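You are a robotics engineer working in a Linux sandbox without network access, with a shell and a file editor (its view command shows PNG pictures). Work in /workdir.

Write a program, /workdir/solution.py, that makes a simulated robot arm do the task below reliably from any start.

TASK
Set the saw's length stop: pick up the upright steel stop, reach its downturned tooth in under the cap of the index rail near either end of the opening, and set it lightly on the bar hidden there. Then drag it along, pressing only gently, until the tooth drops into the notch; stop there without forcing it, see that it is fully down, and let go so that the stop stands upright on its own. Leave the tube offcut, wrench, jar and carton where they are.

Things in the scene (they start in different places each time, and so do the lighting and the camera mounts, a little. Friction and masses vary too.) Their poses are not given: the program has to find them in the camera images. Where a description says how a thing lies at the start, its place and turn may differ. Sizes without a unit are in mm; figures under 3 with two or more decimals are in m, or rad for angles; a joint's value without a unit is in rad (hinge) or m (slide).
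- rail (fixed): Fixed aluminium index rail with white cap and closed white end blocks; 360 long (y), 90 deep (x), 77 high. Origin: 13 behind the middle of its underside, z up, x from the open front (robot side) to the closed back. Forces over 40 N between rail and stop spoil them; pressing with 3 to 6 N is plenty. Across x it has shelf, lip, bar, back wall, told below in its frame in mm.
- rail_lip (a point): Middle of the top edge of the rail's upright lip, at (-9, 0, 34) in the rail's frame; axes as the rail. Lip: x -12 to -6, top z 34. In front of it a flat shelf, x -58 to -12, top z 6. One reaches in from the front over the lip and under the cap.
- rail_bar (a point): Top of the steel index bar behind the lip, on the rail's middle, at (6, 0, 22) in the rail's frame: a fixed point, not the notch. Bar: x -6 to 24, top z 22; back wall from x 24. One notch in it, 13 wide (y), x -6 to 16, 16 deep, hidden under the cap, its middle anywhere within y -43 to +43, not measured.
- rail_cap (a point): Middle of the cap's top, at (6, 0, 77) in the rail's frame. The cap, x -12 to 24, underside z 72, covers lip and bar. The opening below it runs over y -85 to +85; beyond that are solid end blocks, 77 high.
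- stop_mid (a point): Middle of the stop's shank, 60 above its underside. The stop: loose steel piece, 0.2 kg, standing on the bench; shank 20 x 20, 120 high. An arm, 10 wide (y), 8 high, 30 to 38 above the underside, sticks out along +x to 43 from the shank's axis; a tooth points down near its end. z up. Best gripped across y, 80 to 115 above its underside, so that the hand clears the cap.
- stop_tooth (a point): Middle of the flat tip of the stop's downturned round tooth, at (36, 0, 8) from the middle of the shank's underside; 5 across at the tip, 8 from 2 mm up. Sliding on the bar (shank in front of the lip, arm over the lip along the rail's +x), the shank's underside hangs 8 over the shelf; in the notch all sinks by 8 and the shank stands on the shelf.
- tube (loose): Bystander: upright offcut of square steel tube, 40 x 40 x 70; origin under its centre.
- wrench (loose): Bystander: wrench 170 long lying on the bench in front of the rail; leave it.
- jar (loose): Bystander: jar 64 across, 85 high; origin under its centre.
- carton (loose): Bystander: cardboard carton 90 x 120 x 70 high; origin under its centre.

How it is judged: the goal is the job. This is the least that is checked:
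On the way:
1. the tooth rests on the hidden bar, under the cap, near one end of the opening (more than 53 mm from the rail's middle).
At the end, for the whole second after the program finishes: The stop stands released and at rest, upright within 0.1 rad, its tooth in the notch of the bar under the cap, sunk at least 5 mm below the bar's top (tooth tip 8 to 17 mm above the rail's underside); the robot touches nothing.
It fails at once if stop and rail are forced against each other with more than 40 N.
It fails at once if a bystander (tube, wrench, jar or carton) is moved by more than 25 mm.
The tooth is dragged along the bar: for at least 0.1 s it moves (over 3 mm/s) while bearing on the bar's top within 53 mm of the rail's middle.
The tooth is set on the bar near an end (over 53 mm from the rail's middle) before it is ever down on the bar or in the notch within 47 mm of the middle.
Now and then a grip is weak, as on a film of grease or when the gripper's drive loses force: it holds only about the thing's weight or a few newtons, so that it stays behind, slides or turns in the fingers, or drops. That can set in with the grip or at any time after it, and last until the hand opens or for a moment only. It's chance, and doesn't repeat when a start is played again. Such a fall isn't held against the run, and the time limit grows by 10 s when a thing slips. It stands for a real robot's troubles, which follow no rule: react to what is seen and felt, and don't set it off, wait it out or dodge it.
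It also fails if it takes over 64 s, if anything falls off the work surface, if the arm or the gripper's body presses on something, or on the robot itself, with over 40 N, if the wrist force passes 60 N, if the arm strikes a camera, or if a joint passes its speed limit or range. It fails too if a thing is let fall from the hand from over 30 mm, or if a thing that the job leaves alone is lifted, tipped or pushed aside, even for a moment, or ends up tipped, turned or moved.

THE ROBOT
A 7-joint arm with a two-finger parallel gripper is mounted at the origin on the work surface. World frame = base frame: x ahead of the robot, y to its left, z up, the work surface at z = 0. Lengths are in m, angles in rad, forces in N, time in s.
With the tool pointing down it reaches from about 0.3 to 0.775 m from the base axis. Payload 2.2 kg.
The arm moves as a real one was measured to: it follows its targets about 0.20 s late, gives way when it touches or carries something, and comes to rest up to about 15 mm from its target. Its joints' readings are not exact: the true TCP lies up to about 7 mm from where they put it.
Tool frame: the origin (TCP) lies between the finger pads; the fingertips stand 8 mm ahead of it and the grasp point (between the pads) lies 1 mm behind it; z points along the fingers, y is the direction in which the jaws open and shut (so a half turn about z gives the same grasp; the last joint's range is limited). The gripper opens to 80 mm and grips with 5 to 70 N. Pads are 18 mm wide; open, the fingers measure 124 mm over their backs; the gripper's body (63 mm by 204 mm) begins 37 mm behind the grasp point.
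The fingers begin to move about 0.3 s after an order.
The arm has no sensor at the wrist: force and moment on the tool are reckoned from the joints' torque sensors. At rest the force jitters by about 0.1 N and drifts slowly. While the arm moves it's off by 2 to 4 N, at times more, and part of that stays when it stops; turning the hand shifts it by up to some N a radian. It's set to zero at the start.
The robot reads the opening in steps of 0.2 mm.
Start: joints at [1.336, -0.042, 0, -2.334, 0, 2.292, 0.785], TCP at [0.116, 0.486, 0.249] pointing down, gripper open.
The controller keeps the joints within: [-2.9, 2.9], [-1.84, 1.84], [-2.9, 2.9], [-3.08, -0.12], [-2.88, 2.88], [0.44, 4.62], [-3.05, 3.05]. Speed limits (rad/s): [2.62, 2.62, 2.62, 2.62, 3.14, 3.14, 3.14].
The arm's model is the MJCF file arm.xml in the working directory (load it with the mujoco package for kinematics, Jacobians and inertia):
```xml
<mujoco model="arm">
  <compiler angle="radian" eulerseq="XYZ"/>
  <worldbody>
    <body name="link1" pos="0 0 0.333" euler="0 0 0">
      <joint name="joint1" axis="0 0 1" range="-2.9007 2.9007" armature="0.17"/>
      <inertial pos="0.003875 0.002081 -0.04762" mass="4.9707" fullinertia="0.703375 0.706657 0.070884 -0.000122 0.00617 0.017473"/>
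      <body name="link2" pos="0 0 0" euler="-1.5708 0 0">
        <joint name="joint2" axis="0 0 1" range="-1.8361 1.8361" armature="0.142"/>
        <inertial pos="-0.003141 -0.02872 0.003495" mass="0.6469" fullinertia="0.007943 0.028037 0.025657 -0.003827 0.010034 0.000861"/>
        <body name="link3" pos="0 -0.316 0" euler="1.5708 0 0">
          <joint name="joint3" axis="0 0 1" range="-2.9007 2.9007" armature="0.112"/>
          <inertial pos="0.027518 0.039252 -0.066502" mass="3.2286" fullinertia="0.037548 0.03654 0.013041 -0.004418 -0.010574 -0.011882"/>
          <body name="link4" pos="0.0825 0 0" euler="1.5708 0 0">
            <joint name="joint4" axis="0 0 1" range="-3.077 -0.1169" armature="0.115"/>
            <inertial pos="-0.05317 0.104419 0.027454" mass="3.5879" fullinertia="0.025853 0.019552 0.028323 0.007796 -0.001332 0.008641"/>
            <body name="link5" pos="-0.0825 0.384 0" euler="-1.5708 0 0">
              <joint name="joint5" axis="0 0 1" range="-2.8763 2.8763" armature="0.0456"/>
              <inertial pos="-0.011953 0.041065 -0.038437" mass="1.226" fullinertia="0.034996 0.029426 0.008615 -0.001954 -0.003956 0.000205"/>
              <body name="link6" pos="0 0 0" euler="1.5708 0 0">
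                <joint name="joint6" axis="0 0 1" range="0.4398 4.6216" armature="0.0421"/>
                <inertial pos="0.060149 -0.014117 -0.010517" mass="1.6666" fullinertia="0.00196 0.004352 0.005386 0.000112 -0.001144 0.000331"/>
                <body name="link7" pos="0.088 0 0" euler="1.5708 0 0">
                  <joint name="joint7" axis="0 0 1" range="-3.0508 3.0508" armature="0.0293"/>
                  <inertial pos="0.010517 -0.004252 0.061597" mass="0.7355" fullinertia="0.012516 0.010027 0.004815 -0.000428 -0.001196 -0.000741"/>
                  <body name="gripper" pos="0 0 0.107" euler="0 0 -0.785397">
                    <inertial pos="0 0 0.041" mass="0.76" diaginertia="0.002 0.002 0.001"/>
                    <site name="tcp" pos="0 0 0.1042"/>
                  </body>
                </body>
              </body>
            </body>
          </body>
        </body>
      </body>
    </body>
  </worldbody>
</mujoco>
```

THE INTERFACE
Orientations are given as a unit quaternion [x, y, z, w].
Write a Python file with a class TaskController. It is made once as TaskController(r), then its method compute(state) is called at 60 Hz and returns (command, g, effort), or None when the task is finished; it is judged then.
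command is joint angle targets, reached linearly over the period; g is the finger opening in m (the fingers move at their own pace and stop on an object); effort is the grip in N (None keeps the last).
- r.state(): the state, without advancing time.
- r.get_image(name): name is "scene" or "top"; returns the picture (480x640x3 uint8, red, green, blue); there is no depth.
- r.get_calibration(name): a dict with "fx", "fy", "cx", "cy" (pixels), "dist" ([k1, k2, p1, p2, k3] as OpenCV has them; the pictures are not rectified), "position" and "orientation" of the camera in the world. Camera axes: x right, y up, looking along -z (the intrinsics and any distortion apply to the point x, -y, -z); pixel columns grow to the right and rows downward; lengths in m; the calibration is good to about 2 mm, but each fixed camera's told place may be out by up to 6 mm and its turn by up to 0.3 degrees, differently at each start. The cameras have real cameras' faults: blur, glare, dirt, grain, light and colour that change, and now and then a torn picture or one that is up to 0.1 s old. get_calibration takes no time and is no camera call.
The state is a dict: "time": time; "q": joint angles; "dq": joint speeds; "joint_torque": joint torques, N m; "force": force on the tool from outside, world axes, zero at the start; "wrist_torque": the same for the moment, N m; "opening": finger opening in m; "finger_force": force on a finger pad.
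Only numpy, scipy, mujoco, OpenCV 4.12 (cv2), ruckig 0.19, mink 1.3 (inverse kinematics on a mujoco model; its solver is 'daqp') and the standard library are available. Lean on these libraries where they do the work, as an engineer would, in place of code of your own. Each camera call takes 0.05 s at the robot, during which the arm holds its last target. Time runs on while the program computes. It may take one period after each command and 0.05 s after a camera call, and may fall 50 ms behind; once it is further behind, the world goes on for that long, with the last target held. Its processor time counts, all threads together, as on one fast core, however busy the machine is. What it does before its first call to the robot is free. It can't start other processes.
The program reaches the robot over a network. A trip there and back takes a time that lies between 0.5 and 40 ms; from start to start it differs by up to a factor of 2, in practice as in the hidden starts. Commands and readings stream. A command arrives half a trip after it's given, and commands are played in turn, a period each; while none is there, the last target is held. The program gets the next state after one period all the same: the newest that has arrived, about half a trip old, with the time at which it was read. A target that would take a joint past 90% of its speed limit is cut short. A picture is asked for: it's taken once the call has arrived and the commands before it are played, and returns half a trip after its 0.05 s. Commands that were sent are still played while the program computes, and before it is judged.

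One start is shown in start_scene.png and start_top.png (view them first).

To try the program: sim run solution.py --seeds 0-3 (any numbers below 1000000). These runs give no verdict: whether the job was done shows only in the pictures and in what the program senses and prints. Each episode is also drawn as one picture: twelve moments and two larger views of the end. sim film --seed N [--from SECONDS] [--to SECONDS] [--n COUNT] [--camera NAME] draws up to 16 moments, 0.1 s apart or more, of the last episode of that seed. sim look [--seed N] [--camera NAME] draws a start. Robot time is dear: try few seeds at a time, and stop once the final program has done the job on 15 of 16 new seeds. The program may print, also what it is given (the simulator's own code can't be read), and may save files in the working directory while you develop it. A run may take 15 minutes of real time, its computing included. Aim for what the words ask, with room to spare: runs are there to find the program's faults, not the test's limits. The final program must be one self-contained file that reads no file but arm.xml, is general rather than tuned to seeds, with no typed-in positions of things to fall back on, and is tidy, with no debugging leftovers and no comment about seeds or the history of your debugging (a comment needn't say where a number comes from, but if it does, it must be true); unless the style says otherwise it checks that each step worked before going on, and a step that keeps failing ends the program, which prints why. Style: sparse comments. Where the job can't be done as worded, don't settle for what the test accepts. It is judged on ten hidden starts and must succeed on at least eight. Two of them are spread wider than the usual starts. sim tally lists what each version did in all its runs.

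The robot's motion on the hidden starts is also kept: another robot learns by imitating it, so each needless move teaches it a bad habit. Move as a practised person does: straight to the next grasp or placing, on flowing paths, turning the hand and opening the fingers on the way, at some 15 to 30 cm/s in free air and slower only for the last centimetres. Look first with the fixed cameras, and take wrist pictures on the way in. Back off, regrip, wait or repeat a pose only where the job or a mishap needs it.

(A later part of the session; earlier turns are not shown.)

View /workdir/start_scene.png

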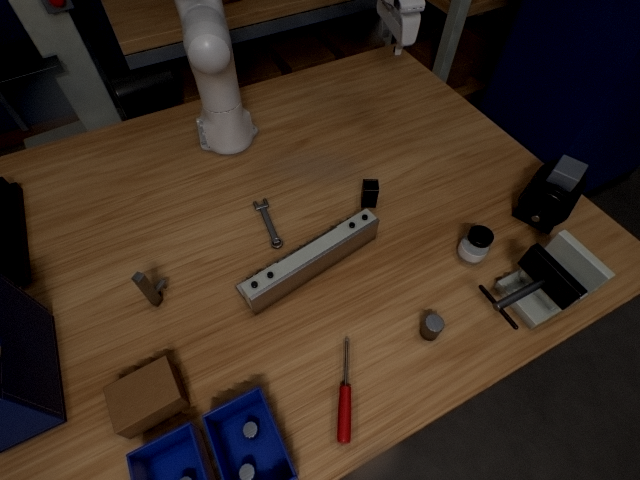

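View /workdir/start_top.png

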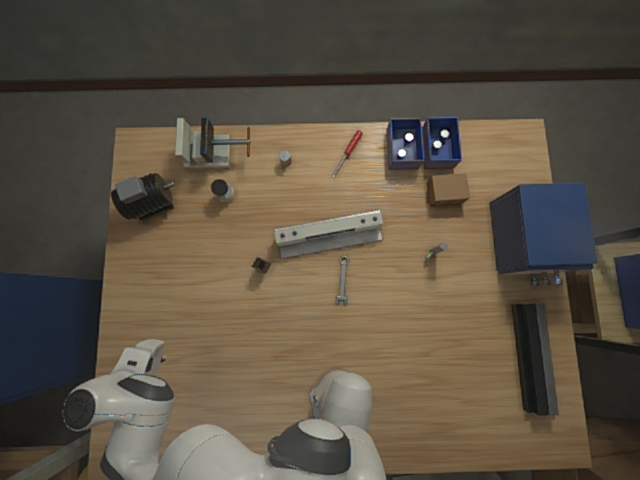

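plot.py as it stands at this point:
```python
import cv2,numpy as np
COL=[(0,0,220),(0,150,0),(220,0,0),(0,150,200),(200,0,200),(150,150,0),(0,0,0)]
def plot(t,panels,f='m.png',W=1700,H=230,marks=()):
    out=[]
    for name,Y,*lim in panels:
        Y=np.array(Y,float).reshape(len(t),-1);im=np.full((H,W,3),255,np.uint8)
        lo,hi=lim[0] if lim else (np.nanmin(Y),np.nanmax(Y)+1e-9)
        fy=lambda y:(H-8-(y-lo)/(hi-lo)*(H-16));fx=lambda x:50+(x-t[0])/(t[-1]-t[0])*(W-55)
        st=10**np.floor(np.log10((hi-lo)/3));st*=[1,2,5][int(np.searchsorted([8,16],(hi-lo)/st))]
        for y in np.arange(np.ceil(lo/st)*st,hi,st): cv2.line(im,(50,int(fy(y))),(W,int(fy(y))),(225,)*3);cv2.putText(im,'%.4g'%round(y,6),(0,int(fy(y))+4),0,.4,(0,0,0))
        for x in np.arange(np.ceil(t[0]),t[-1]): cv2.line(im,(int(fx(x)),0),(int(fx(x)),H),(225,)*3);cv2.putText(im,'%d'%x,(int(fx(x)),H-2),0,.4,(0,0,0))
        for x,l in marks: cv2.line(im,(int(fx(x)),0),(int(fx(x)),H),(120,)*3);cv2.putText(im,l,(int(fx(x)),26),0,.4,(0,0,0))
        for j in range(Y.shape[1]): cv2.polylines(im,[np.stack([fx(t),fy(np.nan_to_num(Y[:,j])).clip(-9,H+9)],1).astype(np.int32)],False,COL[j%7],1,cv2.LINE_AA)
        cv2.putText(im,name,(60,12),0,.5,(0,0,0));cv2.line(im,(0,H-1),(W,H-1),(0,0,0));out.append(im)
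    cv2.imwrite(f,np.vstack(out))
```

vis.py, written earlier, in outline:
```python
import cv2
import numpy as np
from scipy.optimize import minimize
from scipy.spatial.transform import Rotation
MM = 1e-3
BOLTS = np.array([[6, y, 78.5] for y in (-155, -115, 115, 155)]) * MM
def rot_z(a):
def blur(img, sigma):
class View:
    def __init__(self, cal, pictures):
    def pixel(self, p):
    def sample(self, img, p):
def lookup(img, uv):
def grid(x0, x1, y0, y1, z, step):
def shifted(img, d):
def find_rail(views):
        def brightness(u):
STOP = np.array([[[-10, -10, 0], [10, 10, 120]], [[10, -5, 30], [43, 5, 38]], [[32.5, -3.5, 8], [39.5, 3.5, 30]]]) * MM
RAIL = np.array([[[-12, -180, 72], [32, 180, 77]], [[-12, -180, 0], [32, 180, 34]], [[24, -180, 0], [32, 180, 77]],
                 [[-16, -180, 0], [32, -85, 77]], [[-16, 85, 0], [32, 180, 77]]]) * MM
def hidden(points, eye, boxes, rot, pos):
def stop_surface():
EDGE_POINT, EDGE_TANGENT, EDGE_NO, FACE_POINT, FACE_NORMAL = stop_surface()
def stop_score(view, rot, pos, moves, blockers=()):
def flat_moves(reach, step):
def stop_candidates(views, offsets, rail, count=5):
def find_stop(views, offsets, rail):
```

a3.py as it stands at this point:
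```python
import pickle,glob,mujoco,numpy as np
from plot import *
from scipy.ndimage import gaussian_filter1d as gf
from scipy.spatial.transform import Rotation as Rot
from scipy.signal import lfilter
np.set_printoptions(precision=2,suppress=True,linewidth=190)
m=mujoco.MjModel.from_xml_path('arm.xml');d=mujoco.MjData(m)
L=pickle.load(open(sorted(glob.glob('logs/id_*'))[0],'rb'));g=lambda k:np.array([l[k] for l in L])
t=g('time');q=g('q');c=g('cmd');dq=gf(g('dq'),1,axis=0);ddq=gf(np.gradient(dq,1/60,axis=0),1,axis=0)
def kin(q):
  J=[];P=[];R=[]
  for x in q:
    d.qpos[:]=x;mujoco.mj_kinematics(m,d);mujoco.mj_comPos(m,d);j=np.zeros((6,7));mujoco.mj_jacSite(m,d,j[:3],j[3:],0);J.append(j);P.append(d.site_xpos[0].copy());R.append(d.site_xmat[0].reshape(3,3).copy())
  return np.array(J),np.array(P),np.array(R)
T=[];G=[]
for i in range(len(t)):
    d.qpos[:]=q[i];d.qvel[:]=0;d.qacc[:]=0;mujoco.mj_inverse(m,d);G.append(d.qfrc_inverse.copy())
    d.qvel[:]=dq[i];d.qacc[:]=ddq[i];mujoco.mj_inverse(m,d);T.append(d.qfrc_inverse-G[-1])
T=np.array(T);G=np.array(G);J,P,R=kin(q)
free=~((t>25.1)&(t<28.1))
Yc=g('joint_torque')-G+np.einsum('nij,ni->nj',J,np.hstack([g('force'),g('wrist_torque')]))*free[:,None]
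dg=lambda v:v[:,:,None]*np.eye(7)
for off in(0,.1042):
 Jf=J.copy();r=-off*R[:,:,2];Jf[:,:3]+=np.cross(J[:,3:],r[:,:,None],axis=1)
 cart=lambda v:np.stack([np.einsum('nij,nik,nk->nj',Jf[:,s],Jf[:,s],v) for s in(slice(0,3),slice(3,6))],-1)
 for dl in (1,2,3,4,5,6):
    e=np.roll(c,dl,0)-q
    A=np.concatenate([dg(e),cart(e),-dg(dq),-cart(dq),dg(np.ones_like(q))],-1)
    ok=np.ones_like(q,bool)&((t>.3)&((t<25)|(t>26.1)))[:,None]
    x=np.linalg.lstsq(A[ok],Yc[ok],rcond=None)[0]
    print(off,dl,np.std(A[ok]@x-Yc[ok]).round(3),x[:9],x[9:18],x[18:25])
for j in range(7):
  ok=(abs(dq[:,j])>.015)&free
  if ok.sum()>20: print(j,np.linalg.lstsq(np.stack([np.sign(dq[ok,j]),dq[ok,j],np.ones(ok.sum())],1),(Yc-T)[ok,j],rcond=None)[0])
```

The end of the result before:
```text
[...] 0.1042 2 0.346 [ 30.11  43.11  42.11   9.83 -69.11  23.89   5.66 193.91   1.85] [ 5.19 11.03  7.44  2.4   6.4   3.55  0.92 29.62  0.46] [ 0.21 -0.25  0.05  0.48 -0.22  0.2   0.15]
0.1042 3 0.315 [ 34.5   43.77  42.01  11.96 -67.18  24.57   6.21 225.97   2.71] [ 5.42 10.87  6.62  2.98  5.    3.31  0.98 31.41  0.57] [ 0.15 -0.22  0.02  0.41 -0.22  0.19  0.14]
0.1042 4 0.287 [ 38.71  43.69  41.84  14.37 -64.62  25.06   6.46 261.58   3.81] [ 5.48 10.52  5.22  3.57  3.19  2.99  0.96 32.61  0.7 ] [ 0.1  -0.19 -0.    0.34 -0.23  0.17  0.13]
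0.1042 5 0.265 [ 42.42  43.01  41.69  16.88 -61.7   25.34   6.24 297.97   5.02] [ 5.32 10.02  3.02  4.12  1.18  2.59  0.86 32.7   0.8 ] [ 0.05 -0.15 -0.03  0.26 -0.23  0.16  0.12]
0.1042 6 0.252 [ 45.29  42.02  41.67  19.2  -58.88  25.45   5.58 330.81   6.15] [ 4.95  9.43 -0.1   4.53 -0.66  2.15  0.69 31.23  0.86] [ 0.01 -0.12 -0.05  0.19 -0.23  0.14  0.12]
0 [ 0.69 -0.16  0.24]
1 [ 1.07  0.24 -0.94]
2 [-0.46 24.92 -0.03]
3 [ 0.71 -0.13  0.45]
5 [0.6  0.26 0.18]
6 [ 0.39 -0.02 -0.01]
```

```bash
cd /workdir; sed -i '/^for off in/,$d' a3.py; cp a3.py a4.py; cat >> a4.py <<'E'
cs=gf(c,3,axis=0);slow=(abs(dq).max(1)<.004)&(abs(np.gradient(cs,1/60,axis=0)).max(1)<.002)&(t>.3)
print(slow.sum())
for off in(0,.1042):
 Jf=J.copy();r=-off*R[:,:,2];Jf[:,:3]+=np.cross(J[:,3:],r[:,:,None],axis=1)
 cart=lambda v:np.stack([np.einsum('nij,nik,nk->nj',Jf[:,s],Jf[:,s],v) for s in(slice(0,3),slice(3,6))],-1)
 e=c-q;A=np.concatenate([dg(e),cart(e),dg(np.ones_like(q))],-1)[slow].reshape(-1,16)
 x=np.linalg.lstsq(A,Yc[slow].ravel(),rcond=None)[0];print(off,np.std(A@x-Yc[slow].ravel()),x)
 Kq=np.array([40,30,50,25,35,25,10])
 for dl in range(0,8):
  for tau in (0,.03,.06,.1):
    a=np.exp(-1/60/max(tau,1e-4));cf=c[0]+lfilter([1-a],[1,-a],np.vstack([c[:1]]*(dl+1)+[c[1:]])[:len(c)]-c[0],axis=0)
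    e=cf-q
    A=np.concatenate([(e*Kq)[...,None],cart(e),-(dq*[4,6,5,5,3,2,1])[...,None],-cart(dq),dg(np.ones_like(q))],-1)
    ok=np.ones_like(q,bool)&((t>.3)&((t<25)|(t>26.1)))[:,None]
    x=np.linalg.lstsq(A[ok],Yc[ok],rcond=None)[0]
    print(off,dl,tau,np.std(A[ok]@x-Yc[ok]).round(3),x[:6])
E
python3 a4.py
```

```text
202
0 0.24875461496852716 [ 48.66  41.43  44.02   6.79 -54.33  16.43  15.02 403.82   8.96   0.03   0.1   -0.03   0.02  -0.33  -0.1   -0.05]
0 0 0 0.508 [  0.7  167.19   1.36   0.93  35.16   0.57]
0 0 0.03 0.468 [  0.8  201.57   1.75   1.04  37.24   0.6 ]
0 0 0.06 0.418 [  0.93 238.33   2.19   1.14  36.19   0.59]
0 0 0.1 0.373 [  1.09 257.44   2.26   1.14  28.07   0.45]
0 1 0 0.477 [  0.77 195.44   1.7    1.02  37.37   0.6 ]
0 1 0.03 0.434 [  0.88 231.12   2.17   1.12  38.36   0.63]
0 1 0.06 0.386 [  1.01 263.77   2.64   1.19  35.16   0.59]
0 1 0.1 0.353 [  1.15 272.1    2.55   1.12  24.7    0.41]
0 2 0 0.443 [  0.85 225.38   2.11   1.11  38.85   0.63]
0 2 0.03 0.4 [  0.96 259.5    2.65   1.19  38.23   0.65]
0 2 0.06 0.36 [  1.09 284.23   3.05   1.22  32.64   0.57]
0 2 0.1 0.343 [  1.2  280.63   2.74   1.08  20.38   0.35]
0 3 0 0.409 [  0.94 254.81   2.6    1.18  39.16   0.66]
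0 3 0.03 0.37 [  1.04 283.72   3.12   1.24  36.53   0.64]
0 3 0.06 0.342 [  1.15 297.49   3.34   1.21  28.69   0.53]
0 3 0.1 0.343 [  1.24 283.01   2.82   1.    15.45   0.27]
0 4 0 0.377 [  1.02 280.75   3.09   1.24  37.92   0.67]
0 4 0.03 0.348 [  1.12 300.89   3.48   1.25  33.18   0.61]
0 4 0.06 0.336 [  1.2  302.59   3.46   1.16  23.63   0.45]
0 4 0.1 0.353 [  1.25 280.29   2.8    0.89  10.3    0.19]
0 5 0 0.352 [  1.1  300.04   3.49   1.26  34.97   0.64]
0 5 0.03 0.337 [  1.18 309.14   3.66   1.23  28.38   0.54]
0 5 0.06 0.343 [  1.24 300.14   3.4    1.08  17.95   0.34]
0 5 0.1 0.371 [  1.24 274.17   2.71   0.75   5.26   0.1 ]
0 6 0 0.338 [  1.16 310.37   3.7    1.25  30.43   0.57]
0 6 0.03 0.339 [  1.22 308.39   3.62   1.17  22.62   0.43]
0 6 0.06 0.359 [  1.25 292.1    3.22   0.96  12.17   0.24]
0 6 0.1 0.392 [  1.21 266.47   2.59   0.6    0.54   0.02]
0 7 0 0.338 [  1.21 311.17   3.69   1.2   24.75   0.47]
0 7 0.03 0.353 [  1.24 300.34   3.4    1.07  16.5    0.32]
0 7 0.06 0.38 [  1.24 281.03   2.98   0.82   6.68   0.14]
0 7 0.1 0.415 [  1.17 258.72   2.48   0.45  -3.79  -0.05]
0.1042 0.23105278938518273 [ 51.34  31.02  41.47  19.96 -27.81  21.4    7.02 482.15  18.36  -0.04   0.14  -0.07  -0.13  -0.32   0.    -0.02]
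0.1042 0 0 0.48 [  0.65 201.03   1.38   0.91  41.3    0.55]
0.1042 0 0.03 0.434 [  0.75 239.59   1.93   1.03  43.1    0.61]
0.1042 0 0.06 0.376 [  0.88 281.05   2.67   1.14  41.27   0.66]
0.1042 0 0.1 0.325 [  1.03 304.31   3.08   1.15  31.68   0.55]
0.1042 1 0 0.444 [  0.73 232.76   1.84   1.01  43.37   0.61]
0.1042 1 0.03 0.394 [  0.83 272.82   2.56   1.12  43.91   0.68]
0.1042 1 0.06 0.337 [  0.96 310.41   3.39   1.2   39.78   0.7 ]
0.1042 1 0.1 0.299 [  1.09 322.64   3.65   1.15  27.67   0.54]
0.1042 2 0 0.404 [  0.81 266.39   2.45   1.11  44.58   0.68]
0.1042 2 0.03 0.353 [  0.91 305.21   3.31   1.2   43.38   0.75]
0.1042 2 0.06 0.303 [  1.03 335.12   4.11   1.24  36.72   0.72]
0.1042 2 0.1 0.286 [  1.13 334.78   4.11   1.11  22.63   0.5 ]
0.1042 3 0 0.362 [  0.89 299.82   3.2    1.19  44.52   0.75]
0.1042 3 0.03 0.315 [  0.99 333.84   4.1    1.26  41.2    0.79]
0.1042 3 0.06 0.28 [  1.09 352.81   4.72   1.24  32.15   0.7 ]
0.1042 3 0.1 0.286 [  1.16 340.45   4.41   1.04  16.9    0.42]
0.1042 4 0 0.323 [  0.96 330.16   4.     1.26  42.83   0.81]
0.1042 4 0.03 0.285 [  1.05 355.73   4.79   1.28  37.29   0.79]
0.1042 4 0.06 0.272 [  1.13 362.13   5.11   1.2   26.36   0.64]
0.1042 4 0.1 0.299 [  1.17 340.4    4.55   0.93  10.87   0.33]
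0.1042 5 0 0.29 [  1.03 354.23   4.74   1.29  39.35   0.82]
0.1042 5 0.03 0.271 [  1.11 368.66   5.27   1.27  31.83   0.74]
0.1042 5 0.06 0.281 [  1.16 363.26   5.26   1.12  19.86   0.53]
0.1042 5 0.1 0.32 [  1.16 336.1    4.56   0.81   4.89   0.22]
0.1042 6 0 0.272 [  1.09 369.4    5.28   1.29  34.19   0.78]
0.1042 6 0.03 0.274 [  1.15 372.01   5.47   1.21  25.3    0.64]
0.1042 6 0.06 0.301 [  1.17 357.8    5.21   1.01  13.14   0.41]
0.1042 6 0.1 0.346 [  1.13 329.34   4.49   0.66  -0.81   0.12]
0.1042 7 0 0.271 [  1.14 374.55   5.52   1.25  27.77   0.69]
0.1042 7 0.03 0.292 [  1.16 367.03   5.41   1.12  18.29   0.51]
0.1042 7 0.06 0.329 [  1.15 348.24   5.03   0.88   6.64   0.28]
0.1042 7 0.1 0.373 [  1.09 321.67   4.38   0.52  -6.12   0.02]
```

```bash
cd /workdir; cp a3.py a5.py; cat >> a5.py <<'E'
from scipy.optimize import least_squares
m.opt.gravity[:]=0;m.opt.timestep=1/360
m.dof_solimp[:,:2]=.999;m.dof_solref[:,0]=.006
N=int(24.8*60);gid=m.body('gripper').id
Kq=np.array([40,30,50,25,35,25,10.]);Dq=np.array([4,6,5,5,3,2,1.])
def sim(x):
    m.dof_frictionloss[:]=abs(x[:7]);mujoco.mj_resetData(m,d);d.qpos[:]=q[0];j=np.zeros((6,7));out=[]
    ts=np.arange(N*6)/360+t[0];C=np.stack([np.interp(ts-x[14]*.1,t,c[:,i]) for i in range(7)],1)
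    for i in range(N*6):
        if i%6==0:
            out.append(d.qpos.copy());mujoco.mj_forward(m,d);mujoco.mj_jacBody(m,d,j[:3],j[3:],gid)
            a=j[:3].T@j[:3];b=j[3:].T@j[3:]
            K=np.diag(Kq)*x[15]+400*x[16]*a+15*x[17]*b;Dm=np.diag(Dq)*x[18]+37*x[19]*a+2*x[20]*b
        d.qfrc_applied[:]=K@(C[i]-d.qpos)-Dm@d.qvel+x[7:14];mujoco.mj_step(m,d)
    return np.array(out)
x0=np.array([.7,1.05,.7,.7,.7,.6,.39]+[0]*7+[.8]+[1]*6)
res=lambda x:np.append((sim(x)-q[:N]).ravel()*1e3,(x-x0)*3)
print(np.std(res(x0)))
r=least_squares(lambda u:res(u-10),x0+10,diff_step=2e-3,max_nfev=12,loss='soft_l1');x=r.x-10;print(x[:7],x[7:14],x[14:],np.std(res(x)))
plot(t[:N],[('res',(sim(x)-q[:N])*1e3)],H=500)
E
time python3 a5.py
```

View /workdir/m.png

```text
12.2937551121557
[0.77 1.19 0.55 0.84 0.7  0.64 0.43] [-0.19  0.85  0.12 -0.41 -0.   -0.05 -0.02] [1.   1.02 1.06 1.09 1.23 1.01 1.03] 5.646852013358867

real	0m34.513s
user	0m37.532s
sys	0m0.157s
```

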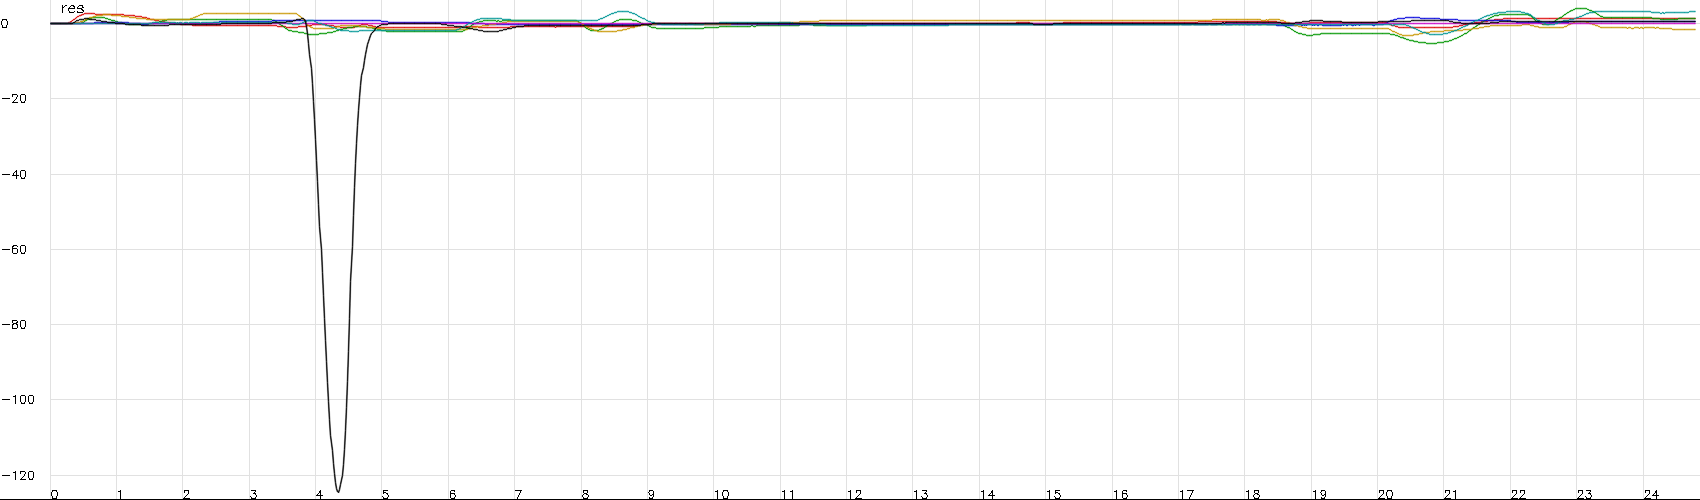

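```bash
cd /workdir; cat > ctl.py <<'E'


class Arm:
    """Leads the soft, sticky arm along a reference pose by sending targets that make up for its servo."""

    DELAY = 0.1
    STIFFNESS = np.diag([40.0, 30, 50, 25, 35, 25, 10])
    DAMPING = np.diag([4.0, 6, 5, 5, 3, 2, 1]) * 1.2
    HAND_STIFFNESS = np.repeat([420.0, 16], 3)
    HAND_DAMPING = np.repeat([37.0, 2], 3)
    FRICTION = np.array([0.72, 1.12, 0.55, 0.78, 0.6, 0.6, 0.4])
    SAG = 1.5

    def __init__(self, model, state):
        self.model = model
        self.data = mujoco.MjData(model)
        self.plan = mink.Configuration(model, state["q"])
        self.goal = mink.FrameTask("tcp", "site", 1.0, 1.0)
        self.posture = mink.PostureTask(model, [0, 0, 0.05, 0, 0, 0, 0])
        self.posture.set_target(state["q"])
        self.limits = [mink.ConfigurationLimit(model, min_distance_from_limits=0.04)]
        self.pos = self.plan.data.site_xpos[0].copy()
        self.rot = self.plan.data.site_xmat[0].reshape(3, 3).copy()
        self.vel = np.zeros(3)
        self.dq = np.zeros(7)
        self.trim = np.zeros(7)
        self.push = np.zeros(3)
        self.load = 0.0
        self.yielding = np.zeros((0, 3))
        self.past = deque([(state["time"] - 1, self.plan.q)], 30)
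        self.forces = deque([state["force"]], 30)

    def sense(self, state):
        self.data.qpos[:] = state["q"]
        mujoco.mj_forward(self.model, self.data)
        self.tcp = self.data.site_xpos[0].copy()
        self.tcp_rot = self.data.site_xmat[0].reshape(3, 3).copy()
        self.jac = np.zeros((6, 7))
        mujoco.mj_jacSite(self.model, self.data, self.jac[:3], self.jac[3:], 0)
        self.time = state["time"]
        times, qs = zip(*self.past)
        self.error = np.array([np.interp(self.time - self.DELAY, times, q) for q in np.transpose(qs)]) - state["q"]
        self.lag = self.jac[:3] @ self.error
        self.speed = self.jac[:3] @ state["dq"]
        self.forces.append(state["force"])

    def force(self, ticks=4):
        return np.mean(list(self.forces)[-ticks:], 0)

    def command(self):
        before = self.plan.q
        self.goal.set_target(mink.SE3.from_rotation_and_translation(mink.SO3.from_matrix(self.rot), self.pos))
        for _ in range(2):
            self.plan.integrate_inplace(mink.solve_ik(self.plan, [self.goal, self.posture], DT, "daqp", 1e-6, limits=self.limits), DT)
        q = self.plan.q
        self.past.append((self.time, q))
        dq = (q - before) / DT
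        jac = self.plan.get_frame_jacobian("tcp", "site")
        jac = np.vstack([self.rot @ jac[:3], self.rot @ jac[3:]])
        # Along a yielding direction the reference follows the arm, and the servo's damping is left to act.
        give = np.linalg.pinv(jac)[:, :3] @ self.yielding.T @ self.yielding @ jac[:3]
        dq -= give @ dq
        ddq, self.dq = (dq - self.dq) / DT, dq
        flange = self.plan.get_frame_jacobian("gripper", "body")
        stiffness = self.STIFFNESS + flange.T * self.HAND_STIFFNESS @ flange
        damping = self.DAMPING + flange.T * self.HAND_DAMPING @ flange
        inertia = np.zeros(7)
        mujoco.mj_mulM(self.model, self.data, inertia, np.clip(ddq, -4, 4))
        error = self.error - dq * (self.error @ dq) / (dq @ dq + 0.15 ** 2)
        error -= give @ error
        correction = stiffness @ error
        self.trim = np.clip(self.trim + 2 * DT * correction, -1.5 * self.FRICTION, 1.5 * self.FRICTION)
        torque = (damping @ dq + inertia + self.FRICTION * np.tanh(dq / 0.004) + self.trim + 0.4 * correction
                  + jac[:3].T @ (self.push + UP * (self.SAG + self.load)))
        return q + np.linalg.solve(stiffness, torque)

    def follow(self, points, rot=None, speed=0.28, end_speed=0.0, turn=(0.0, 1.0)):
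        """Sweep along the spline drawn by points, turning to rot within the given part of it. Yields the time left."""
        points = np.vstack([self.pos, points])
        k = min(3, len(points) - 1)
        knots = np.r_[[0] * k, np.linspace(0, 1, len(points) - k + 1), [1] * k]
        curve = BSpline(knots, points, k)
        u = np.linspace(0, 1, 600)
        way = np.r_[0, np.cumsum(np.linalg.norm(np.diff(curve(u), axis=0), axis=1) + 1e-9)]
        start = self.rot
        spin = np.zeros(3) if rot is None else rot
        ask, timing = ruckig.InputParameter(1), ruckig.Trajectory(1)
        ask.current_velocity, ask.target_velocity = [np.linalg.norm(self.vel)], [end_speed]
        ask.target_position = [way[-1]]
        spin_time = np.linalg.norm(spin) / 1.05 / (turn[1] - turn[0])
        ask.max_velocity = [max(min(speed, way[-1] / max(spin_time - 0.6, 1e-3)), 1.01 * end_speed)]
        ask.max_acceleration, ask.max_jerk = [0.55], [2.5]
        ruckig.Ruckig(1).calculate(ask, timing)
        ticks = max(round(timing.duration / DT), 1)
        for i in range(1, ticks + 1):
            pos = curve(np.interp(timing.at_time(timing.duration * i / ticks)[0][0], way, u))
            self.vel, self.pos = (pos - self.pos) / DT, pos
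            f = np.clip((i / ticks - turn[0]) / (turn[1] - turn[0]), 0, 1)
            self.rot = Rotation.from_rotvec(spin * f * f * (3 - 2 * f)).as_matrix() @ start
            yield (ticks - i) * DT
        if not end_speed:
            self.vel = np.zeros(3)

    def glide(self, vel, accel=0.3):
        change = vel - self.vel
        self.vel = self.vel + change * min(1, accel * DT / (np.linalg.norm(change) + 1e-12))
        self.pos = self.pos + self.vel * DT
        self.pos = self.pos + 0.5 * self.yielding.T @ self.yielding @ (self.tcp - self.pos)


class Failed(Exception):
    pass


def wrap(a):
    return (a + np.pi) % (2 * np.pi) - np.pi


class TaskController:
    def __init__(self, r):
        self.r = r
        model = mujoco.MjModel.from_xml_path("arm.xml")
        self.cal = {n: r.get_calibration(n) for n in CAMERAS}
        self.state = r.state()
        self.arm = Arm(model, self.state)
        self.jaws = 0.08
        self.steps = self.job()

    def compute(self, state):
        self.state = state
        self.arm.sense(state)
        try:
            next(self.steps)
        except StopIteration:
            return None
        except Failed as why:
            print("Giving up:", why)
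            return None
        return self.arm.command(), self.jaws, GRIP

    def note(self, *a):
        pass

    def wait(self, seconds):
        for _ in range(round(seconds / DT)):
            self.arm.glide(np.zeros(3))
            yield

    def look(self):
        shots = [[self.r.get_image(n) for n in CAMERAS] for _ in range(3)]
        return [View(self.cal[n], p) for n, p in zip(CAMERAS, zip(*shots))]

    def foot(self):
        """Middle of the held stop's underside in the rail's frame."""
        return (self.arm.tcp + self.arm.tcp_rot @ self.held - self.rail_pos) @ self.rail_rot

    def tooth(self):
        return (self.arm.tcp + self.arm.tcp_rot @ (self.held + self.held_rot @ TOOTH) - self.rail_pos) @ self.rail_rot

    def hand_for(self, x, y, z):
        return self.rail_pos + self.rail_rot @ (np.array([x, y, z]) - self.held_rot.T @ self.held)

    def feel(self, direction, speed, reach):
        """Move until something is touched; False if nothing is within reach."""
        arm = self.arm
        start = arm.tcp
        lags = deque([arm.lag @ direction], 15)
        while (arm.tcp - start) @ direction < reach:
            arm.glide(direction * speed((arm.tcp - start) @ direction))
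            yield
            lags.append(arm.lag @ direction)
            if lags[-1] - min(lags) > 1.0 * MM and arm.speed @ direction < 0.3 * arm.vel @ direction and (arm.force(20) - arm.force(3)) @ direction > 1:
                arm.pos = arm.pos + direction * ((arm.tcp - arm.pos) @ direction)
                arm.vel = np.zeros(3)
                return True
        return False

    def job(self):
        arm = self.arm
        views = self.look()
        poses, _, _ = find_rail(views)
        rail = poses.mean(0)
        offsets = (poses - rail) * [1, 1, 0]
        self.rail_pos, self.rail_rot = rail * [1, 1, 0], rot_z(rail[2])
        ahead, along = self.rail_rot[:, 0], self.rail_rot[:, 1]
        (_, yaw, pos), *_ = find_stop(views, offsets, rail)
        pos = np.mean(pos, 0)
        self.note("seen", rail, pos, yaw)
        yield
        bearing = lambda p: np.arctan2(p[1], p[0])
        q7 = self.state["q"][6]
        options = []
        for k in range(-3, 4):
            spin = wrap(yaw - bearing(arm.rot[:, 0])) + k * np.pi
            a = q7 + bearing(pos) - bearing(arm.pos) - spin
            for n in (-1, 0, 1):
                spin2 = wrap(rail[2] - yaw) + 2 * np.pi * n
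                b = a + bearing(rail) - bearing(pos) - spin2
                if max(abs(a), abs(b)) < 2.75:
                    options.append((abs(a - q7) + 1.3 * abs(b - a), spin, spin2))
        _, spin, spin2 = min(options)
        grasp = pos + UP * GRIP_HEIGHT
        self.jaws = 56 * MM
        mid = (arm.pos + grasp) / 2
        mid[:2] *= max(1, 0.43 / np.hypot(*mid[:2]))
        mid[2] = 0.23
        for left in arm.follow([mid, grasp + UP * 0.11, grasp + UP * 0.06, grasp], spin * UP, turn=(0, 0.85)):
            if left < 0.15:
                self.jaws = 0
            yield
        self.note("at", (arm.tcp - grasp) / MM)
        for _ in range(90):
            yield
            if self.state["opening"] < 23 * MM and self.state["finger_force"] > 0.5 * GRIP:
                break
        yield from self.wait(0.1)
        self.note("grip", self.state["opening"], self.state["finger_force"], (arm.tcp - grasp) / MM)
        self.held_rot = arm.tcp_rot.T @ rot_z(yaw)
        self.held = arm.tcp_rot.T @ (-UP * arm.tcp[2])
        side = np.sign((pos - self.rail_pos) @ along)
        y = side * 65 * MM
        gate = self.hand_for(-0.075, y, 0.030)
        arm.load = 2.0
        yield from arm.follow([arm.pos + UP * 0.07, arm.pos + UP * 0.12, self.hand_for(-0.13, y, 0.12), self.hand_for(-0.115, y, 0.030), self.hand_for(-0.095, y, 0.030), gate], spin2 * UP, end_speed=0.04, turn=(0.1, 0.85))
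        self.note("gate", self.foot() / MM)
        ok = yield from self.feel(ahead, lambda d: 0.04 if d < 0.036 else 0.015, 0.075)
        self.note("lip", ok, self.foot() / MM)
        f = self.foot()
        if f[0] < -0.04:
            raise Failed("blocked")
        yield from arm.follow([arm.pos - ahead * 9 * MM, arm.pos - ahead * 9 * MM - UP * 11 * MM], end_speed=0.01)
        ok = yield from self.feel(-UP, lambda d: 0.01, 0.02)
        self.note("bar", ok, self.tooth() / MM)
        arm.yielding = UP[None]
        arm.push = -UP * 4.5
        yield from self.wait(0.15)
        levels = deque([self.tooth()[2]], 30)
        while self.tooth()[1] * side > -0.058:
            arm.glide(-side * along * 0.02)
            yield
            levels.append(self.tooth()[2])
            if np.median(levels) - levels[-1] > 0.8 * MM:
                break
        self.note("drop", self.tooth() / MM)
        yield from self.wait(1.5)
        self.note("down", self.tooth() / MM)
        arm.push = 0 * UP
        arm.load = 0
        self.jaws = 50 * MM
        yield from self.wait(0.6)
        arm.yielding = np.zeros((0, 3))
        yield from arm.follow([arm.pos + UP * 0.07])
        self.note("end")
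E
cat > dev.py <<'E'

import pickle,time,os
Base=TaskController
class TaskController(Base):
    def __init__(s,r):
        s.log=[];s.notes=[];s.pics=[]
        get=r.get_image
        class R:
            state=staticmethod(r.state);get_calibration=staticmethod(r.get_calibration)
            def get_image(_,n):
                im=get(n);s.pics.append((s.state['time'],n,im,s.state['q'],'prog'));return im
        s.get=get
        Base.__init__(s,R())
        s.key='%.4f'%s.cal['scene']['position'][0]
    def note(s,tag,*a):
        s.notes.append((s.state['time'],tag))
        with np.printoptions(precision=3 if tag=='seen' else 1,suppress=True): print('%.2f'%s.state['time'],tag,*a)
        if tag in SNAP:
            for n in CAMERAS: s.pics.append((s.state['time'],n,s.get(n),s.state['q'],tag))
    def compute(s,st):
        try: out=Base.compute(s,st)
        except Exception:
            import traceback;print(traceback.format_exc());out=None
        if out is None:
            pickle.dump(dict(log=s.log,notes=s.notes,pics=s.pics,cal=s.cal,vars={k:v for k,v in vars(s).items() if isinstance(v,np.ndarray)}),open('/workdir/logs/r_%s.pkl'%s.key,'wb'));print('log',s.key)
        else: s.log.append(dict(st,cmd=out[0],tcp=s.arm.tcp,rot=s.arm.tcp_rot,ref=s.arm.pos,lag=s.arm.lag,trim=s.arm.trim,err=s.arm.error,tooth=s.tooth() if hasattr(s,'held') else np.zeros(3)))
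        return out
E
cat > mk.sh <<'E'
( cat <<'H'
from collections import deque
import mink, mujoco, ruckig, numpy as np
from scipy.interpolate import BSpline
DT=1/60;UP=np.array([0,0,1.]);CAMERAS=('scene','top');GRIP=60;GRIP_HEIGHT=.097;TOOTH=np.array([.036,0,.008])
H
cat vis.py ctl.py; echo "SNAP='$1'.split(',')"; cat dev.py ) > try.py
E
cat > pl.py <<'E'
import sys,pickle,numpy as np
from plot import *
D=pickle.load(open('logs/r_%s.pkl'%sys.argv[1],'rb'));L=D['log']
if len(sys.argv)>2: L=[l for l in L if float(sys.argv[2])<l['time']<float(sys.argv[3])]
g=lambda k:np.array([l[k] for l in L]);t=g('time');T=g('tooth')*1e3
plot(t,[('speed',np.stack([np.linalg.norm(np.gradient(g('tcp'),t,axis=0),axis=1),g('tcp')[:,2]],1)),('lag',g('lag')*1e3,(-6,6)),('tooth x,z',T[:,[0,2]],(-20,50)),('tooth y',T[:,1],(-80,80)),('F',g('force')),('cmd-q',g('cmd')-g('q'),(-.08,.08)),('trim',g('trim')),('open,ff',np.stack([g('opening')*1e3,g('finger_force')],1))],marks=D['notes'],H=215)
E
sh mk.sh ''; sim run try.py --seeds 1
```

```text
seed 1: ran (16.08 s, 0.25 s of it while the program computed)
  peaks (forces smoothed over 0.04 s; joint_speed as a share of its limit): {'wrist_N': 6.51, 'joint_speed': 0.31}
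  printed:
    0.00 seen [0.678 0.113 0.163] [ 0.499 -0.206  0.   ] -1.361356816555577
    4.44 at [-1.   1.   0.8]
    5.11 grip 0.019488 59.14453290965639 [-1.   1.   0.7]
    7.24 gate [-79.  -66.2  30.5]
    10.44 lip True [ -7.  -65.   30.5]
    11.32 bar True [ 25.8 -64.5  32.9]
    11.71 drop [ 23.2 -63.5  31.7]
    13.21 down [ 20.7 -61.   30.3]
    14.78 end
    log 0.9742
seed 1 drawn, picture: /workdir/pics/film_43_1.png
1 run
```

```bash
cd /workdir; python3 pl.py 0.9742
```

View /workdir/m.png

View /workdir/pics/film_43_1.png

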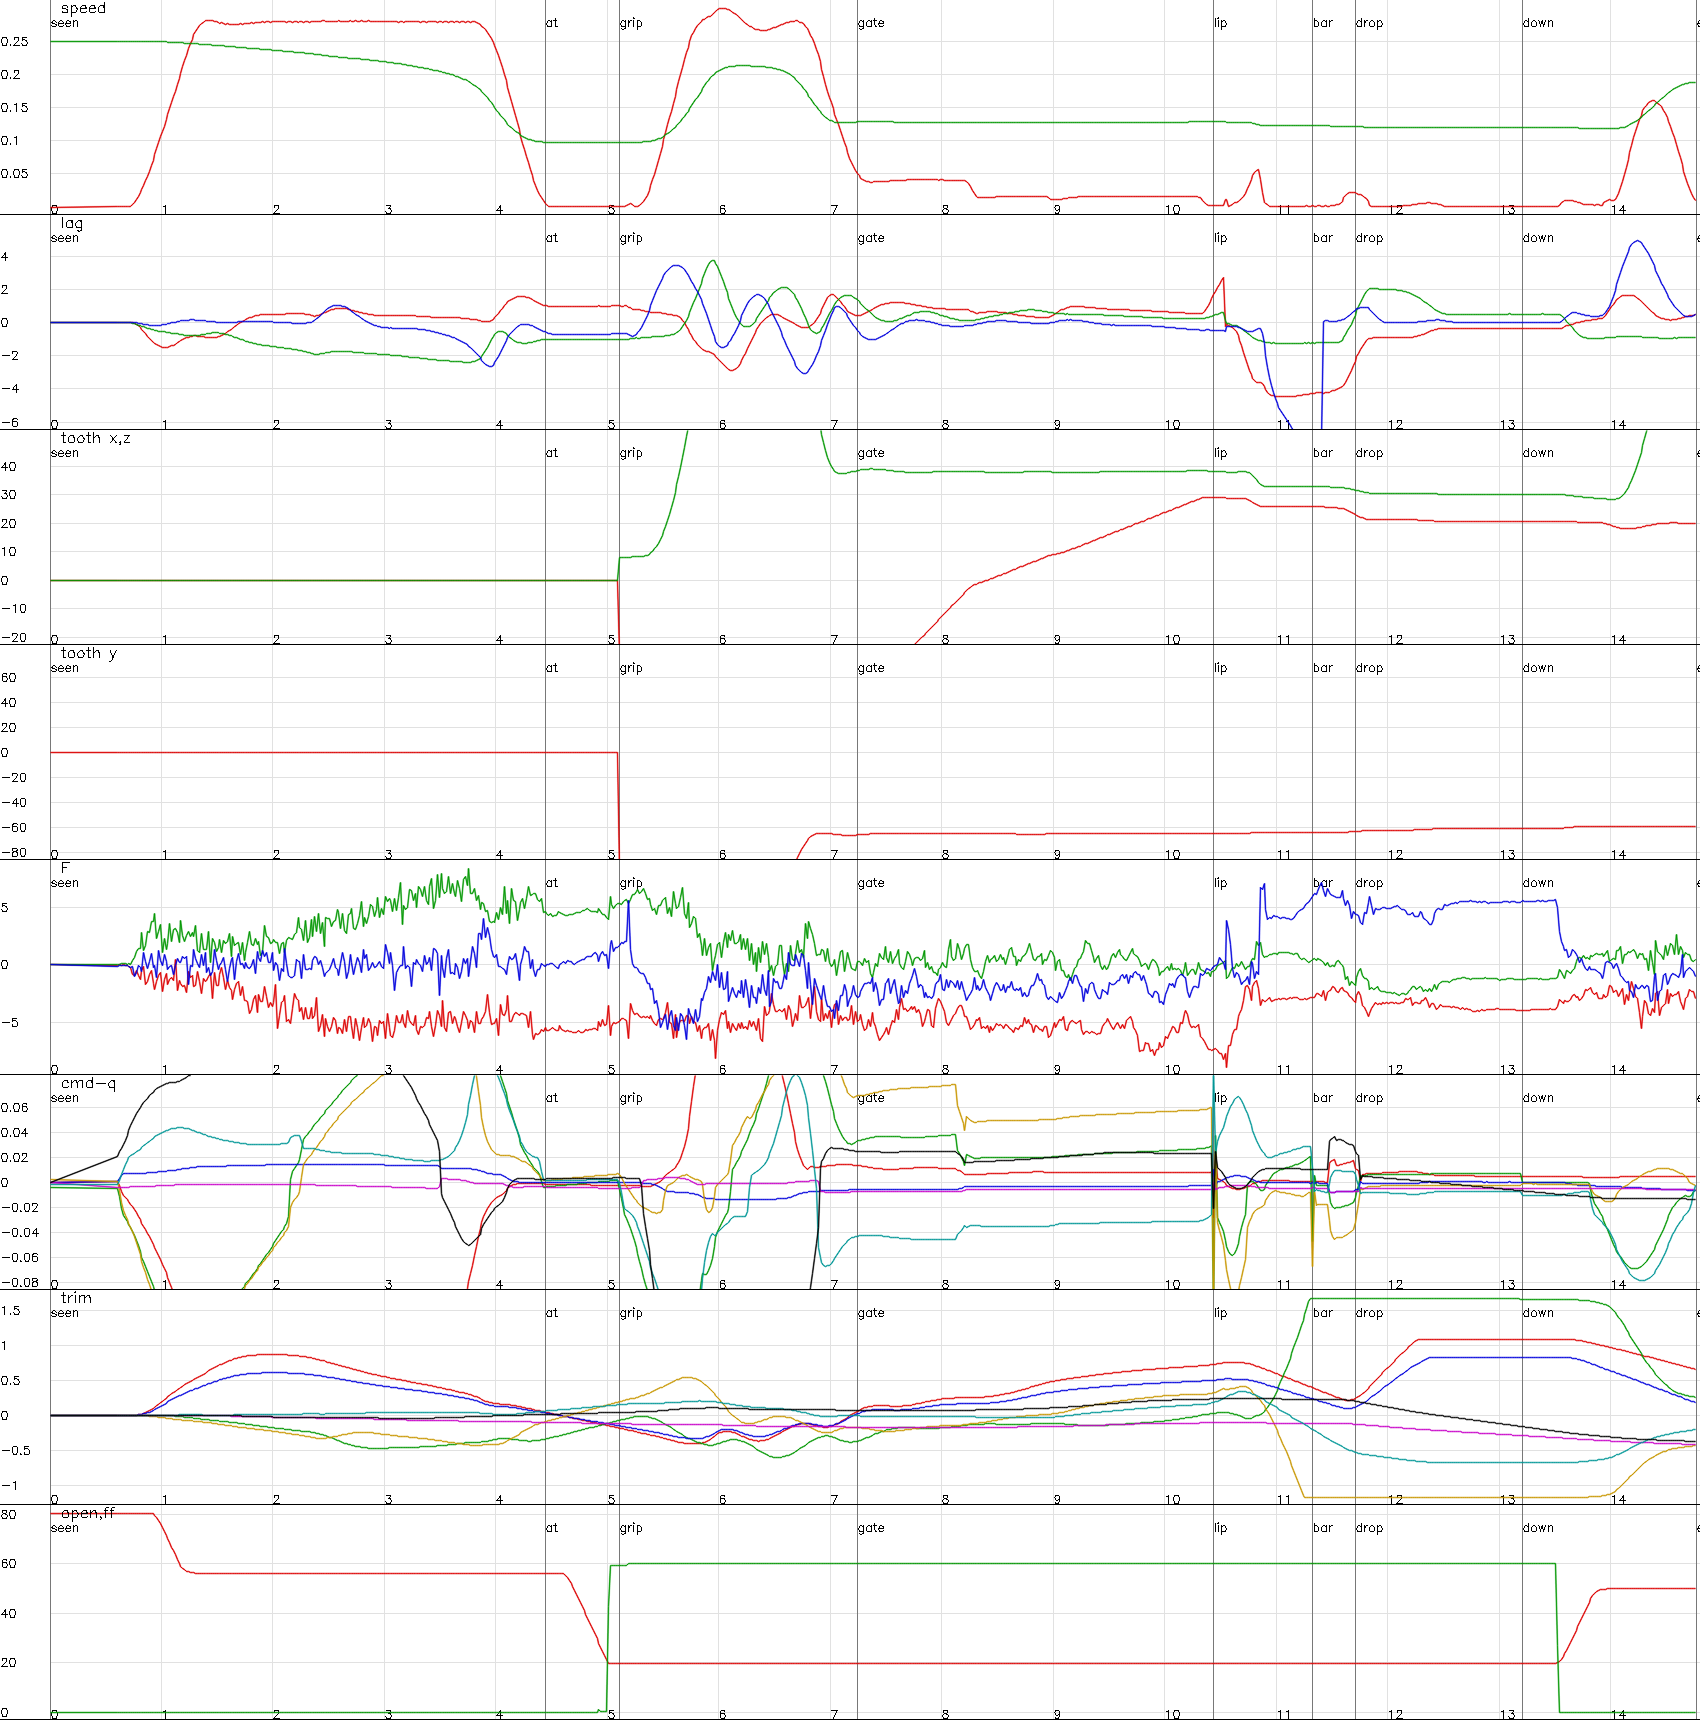

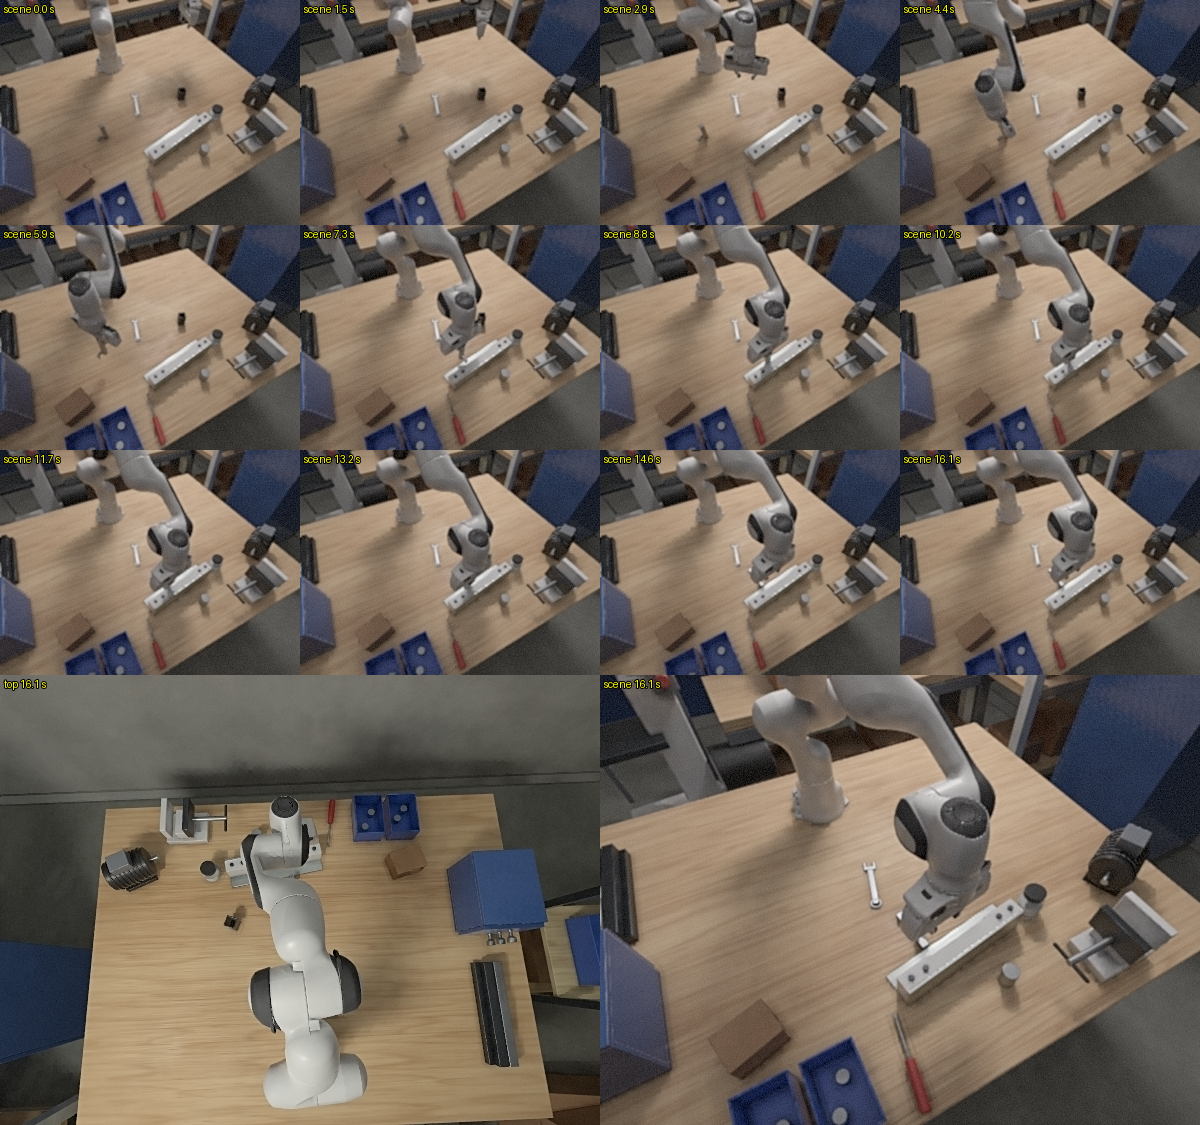

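```bash
cd /workdir; sim film --seed 1 --from 4.4 --to 11.9 --n 6 --camera scene
```

```text
picture: /workdir/pics/part_0_1.png
```

View /workdir/pics/part_0_1.png

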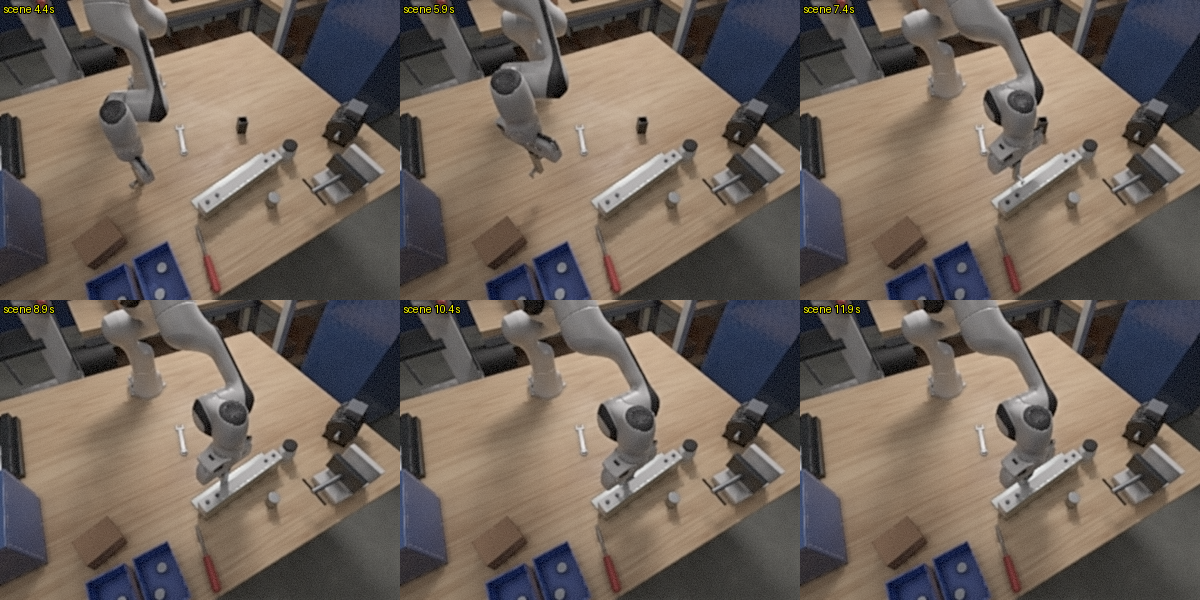

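```bash
cd /workdir; sh mk.sh grip,gate,lip,bar,down,end; sim run try.py --seeds 1
cat > snaps.py <<'E'
import sys,pickle,numpy as np,cv2,mujoco
from vis import *
m=mujoco.MjModel.from_xml_path('arm.xml');d=mujoco.MjData(m)
rows=[]
for k in sys.argv[1:]:
  D=pickle.load(open('logs/r_%s.pkl'%k,'rb'))
  for t,n,im,q,tag in D['pics']:
    if n!='scene' or t<1: continue
    d.qpos[:]=q;mujoco.mj_kinematics(m,d);v=View(D['cal'][n],[im]);c=v.pixel(d.site_xpos[0]-[0,0,.04]).astype(int)
    cr=cv2.getRectSubPix(im,(100,100),(float(c[0]),float(c[1])))[...,::-1].astype(np.float32)
    cr=cv2.resize((cr*220/np.percentile(cr,97)).clip(0,255).astype(np.uint8),None,fx=3.6,fy=3.6,interpolation=cv2.INTER_CUBIC);cv2.putText(cr,'%s %s %.1f'%(k,tag,t),(2,14),0,.5,(0,255,255));rows.append(cr)
while len(rows)%5: rows.append(rows[0]*0)
cv2.imwrite('s.png',np.vstack([np.hstack(rows[i:i+5]) for i in range(0,len(rows),5)]))
E
python3 snaps.py 0.9742
```

View /workdir/s.png

```text
seed 1: ran (17.72 s, 0.14 s of it while the program computed)
  peaks (forces smoothed over 0.04 s; joint_speed as a share of its limit): {'wrist_N': 4.94, 'joint_speed': 0.31}
  printed:
    0.00 seen [0.678 0.113 0.163] [ 0.499 -0.206  0.   ] -1.361356816555577
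    4.33 at [-1.   1.   0.8]
    5.00 grip 0.019488 59.14381115301239 [-1.   1.   0.7]
    7.25 gate [-79.  -66.2  30.5]
    9.27 lip True [-27.4 -65.3  29.4]
    10.88 bar True [  1.9 -64.2  22.1]
    13.12 drop [  0.  -27.6  20.6]
    14.62 down [ -1.5 -25.5  14.8]
    16.30 end
    log 0.9742
seed 1 drawn, picture: /workdir/pics/film_44_1.png
1 run
```

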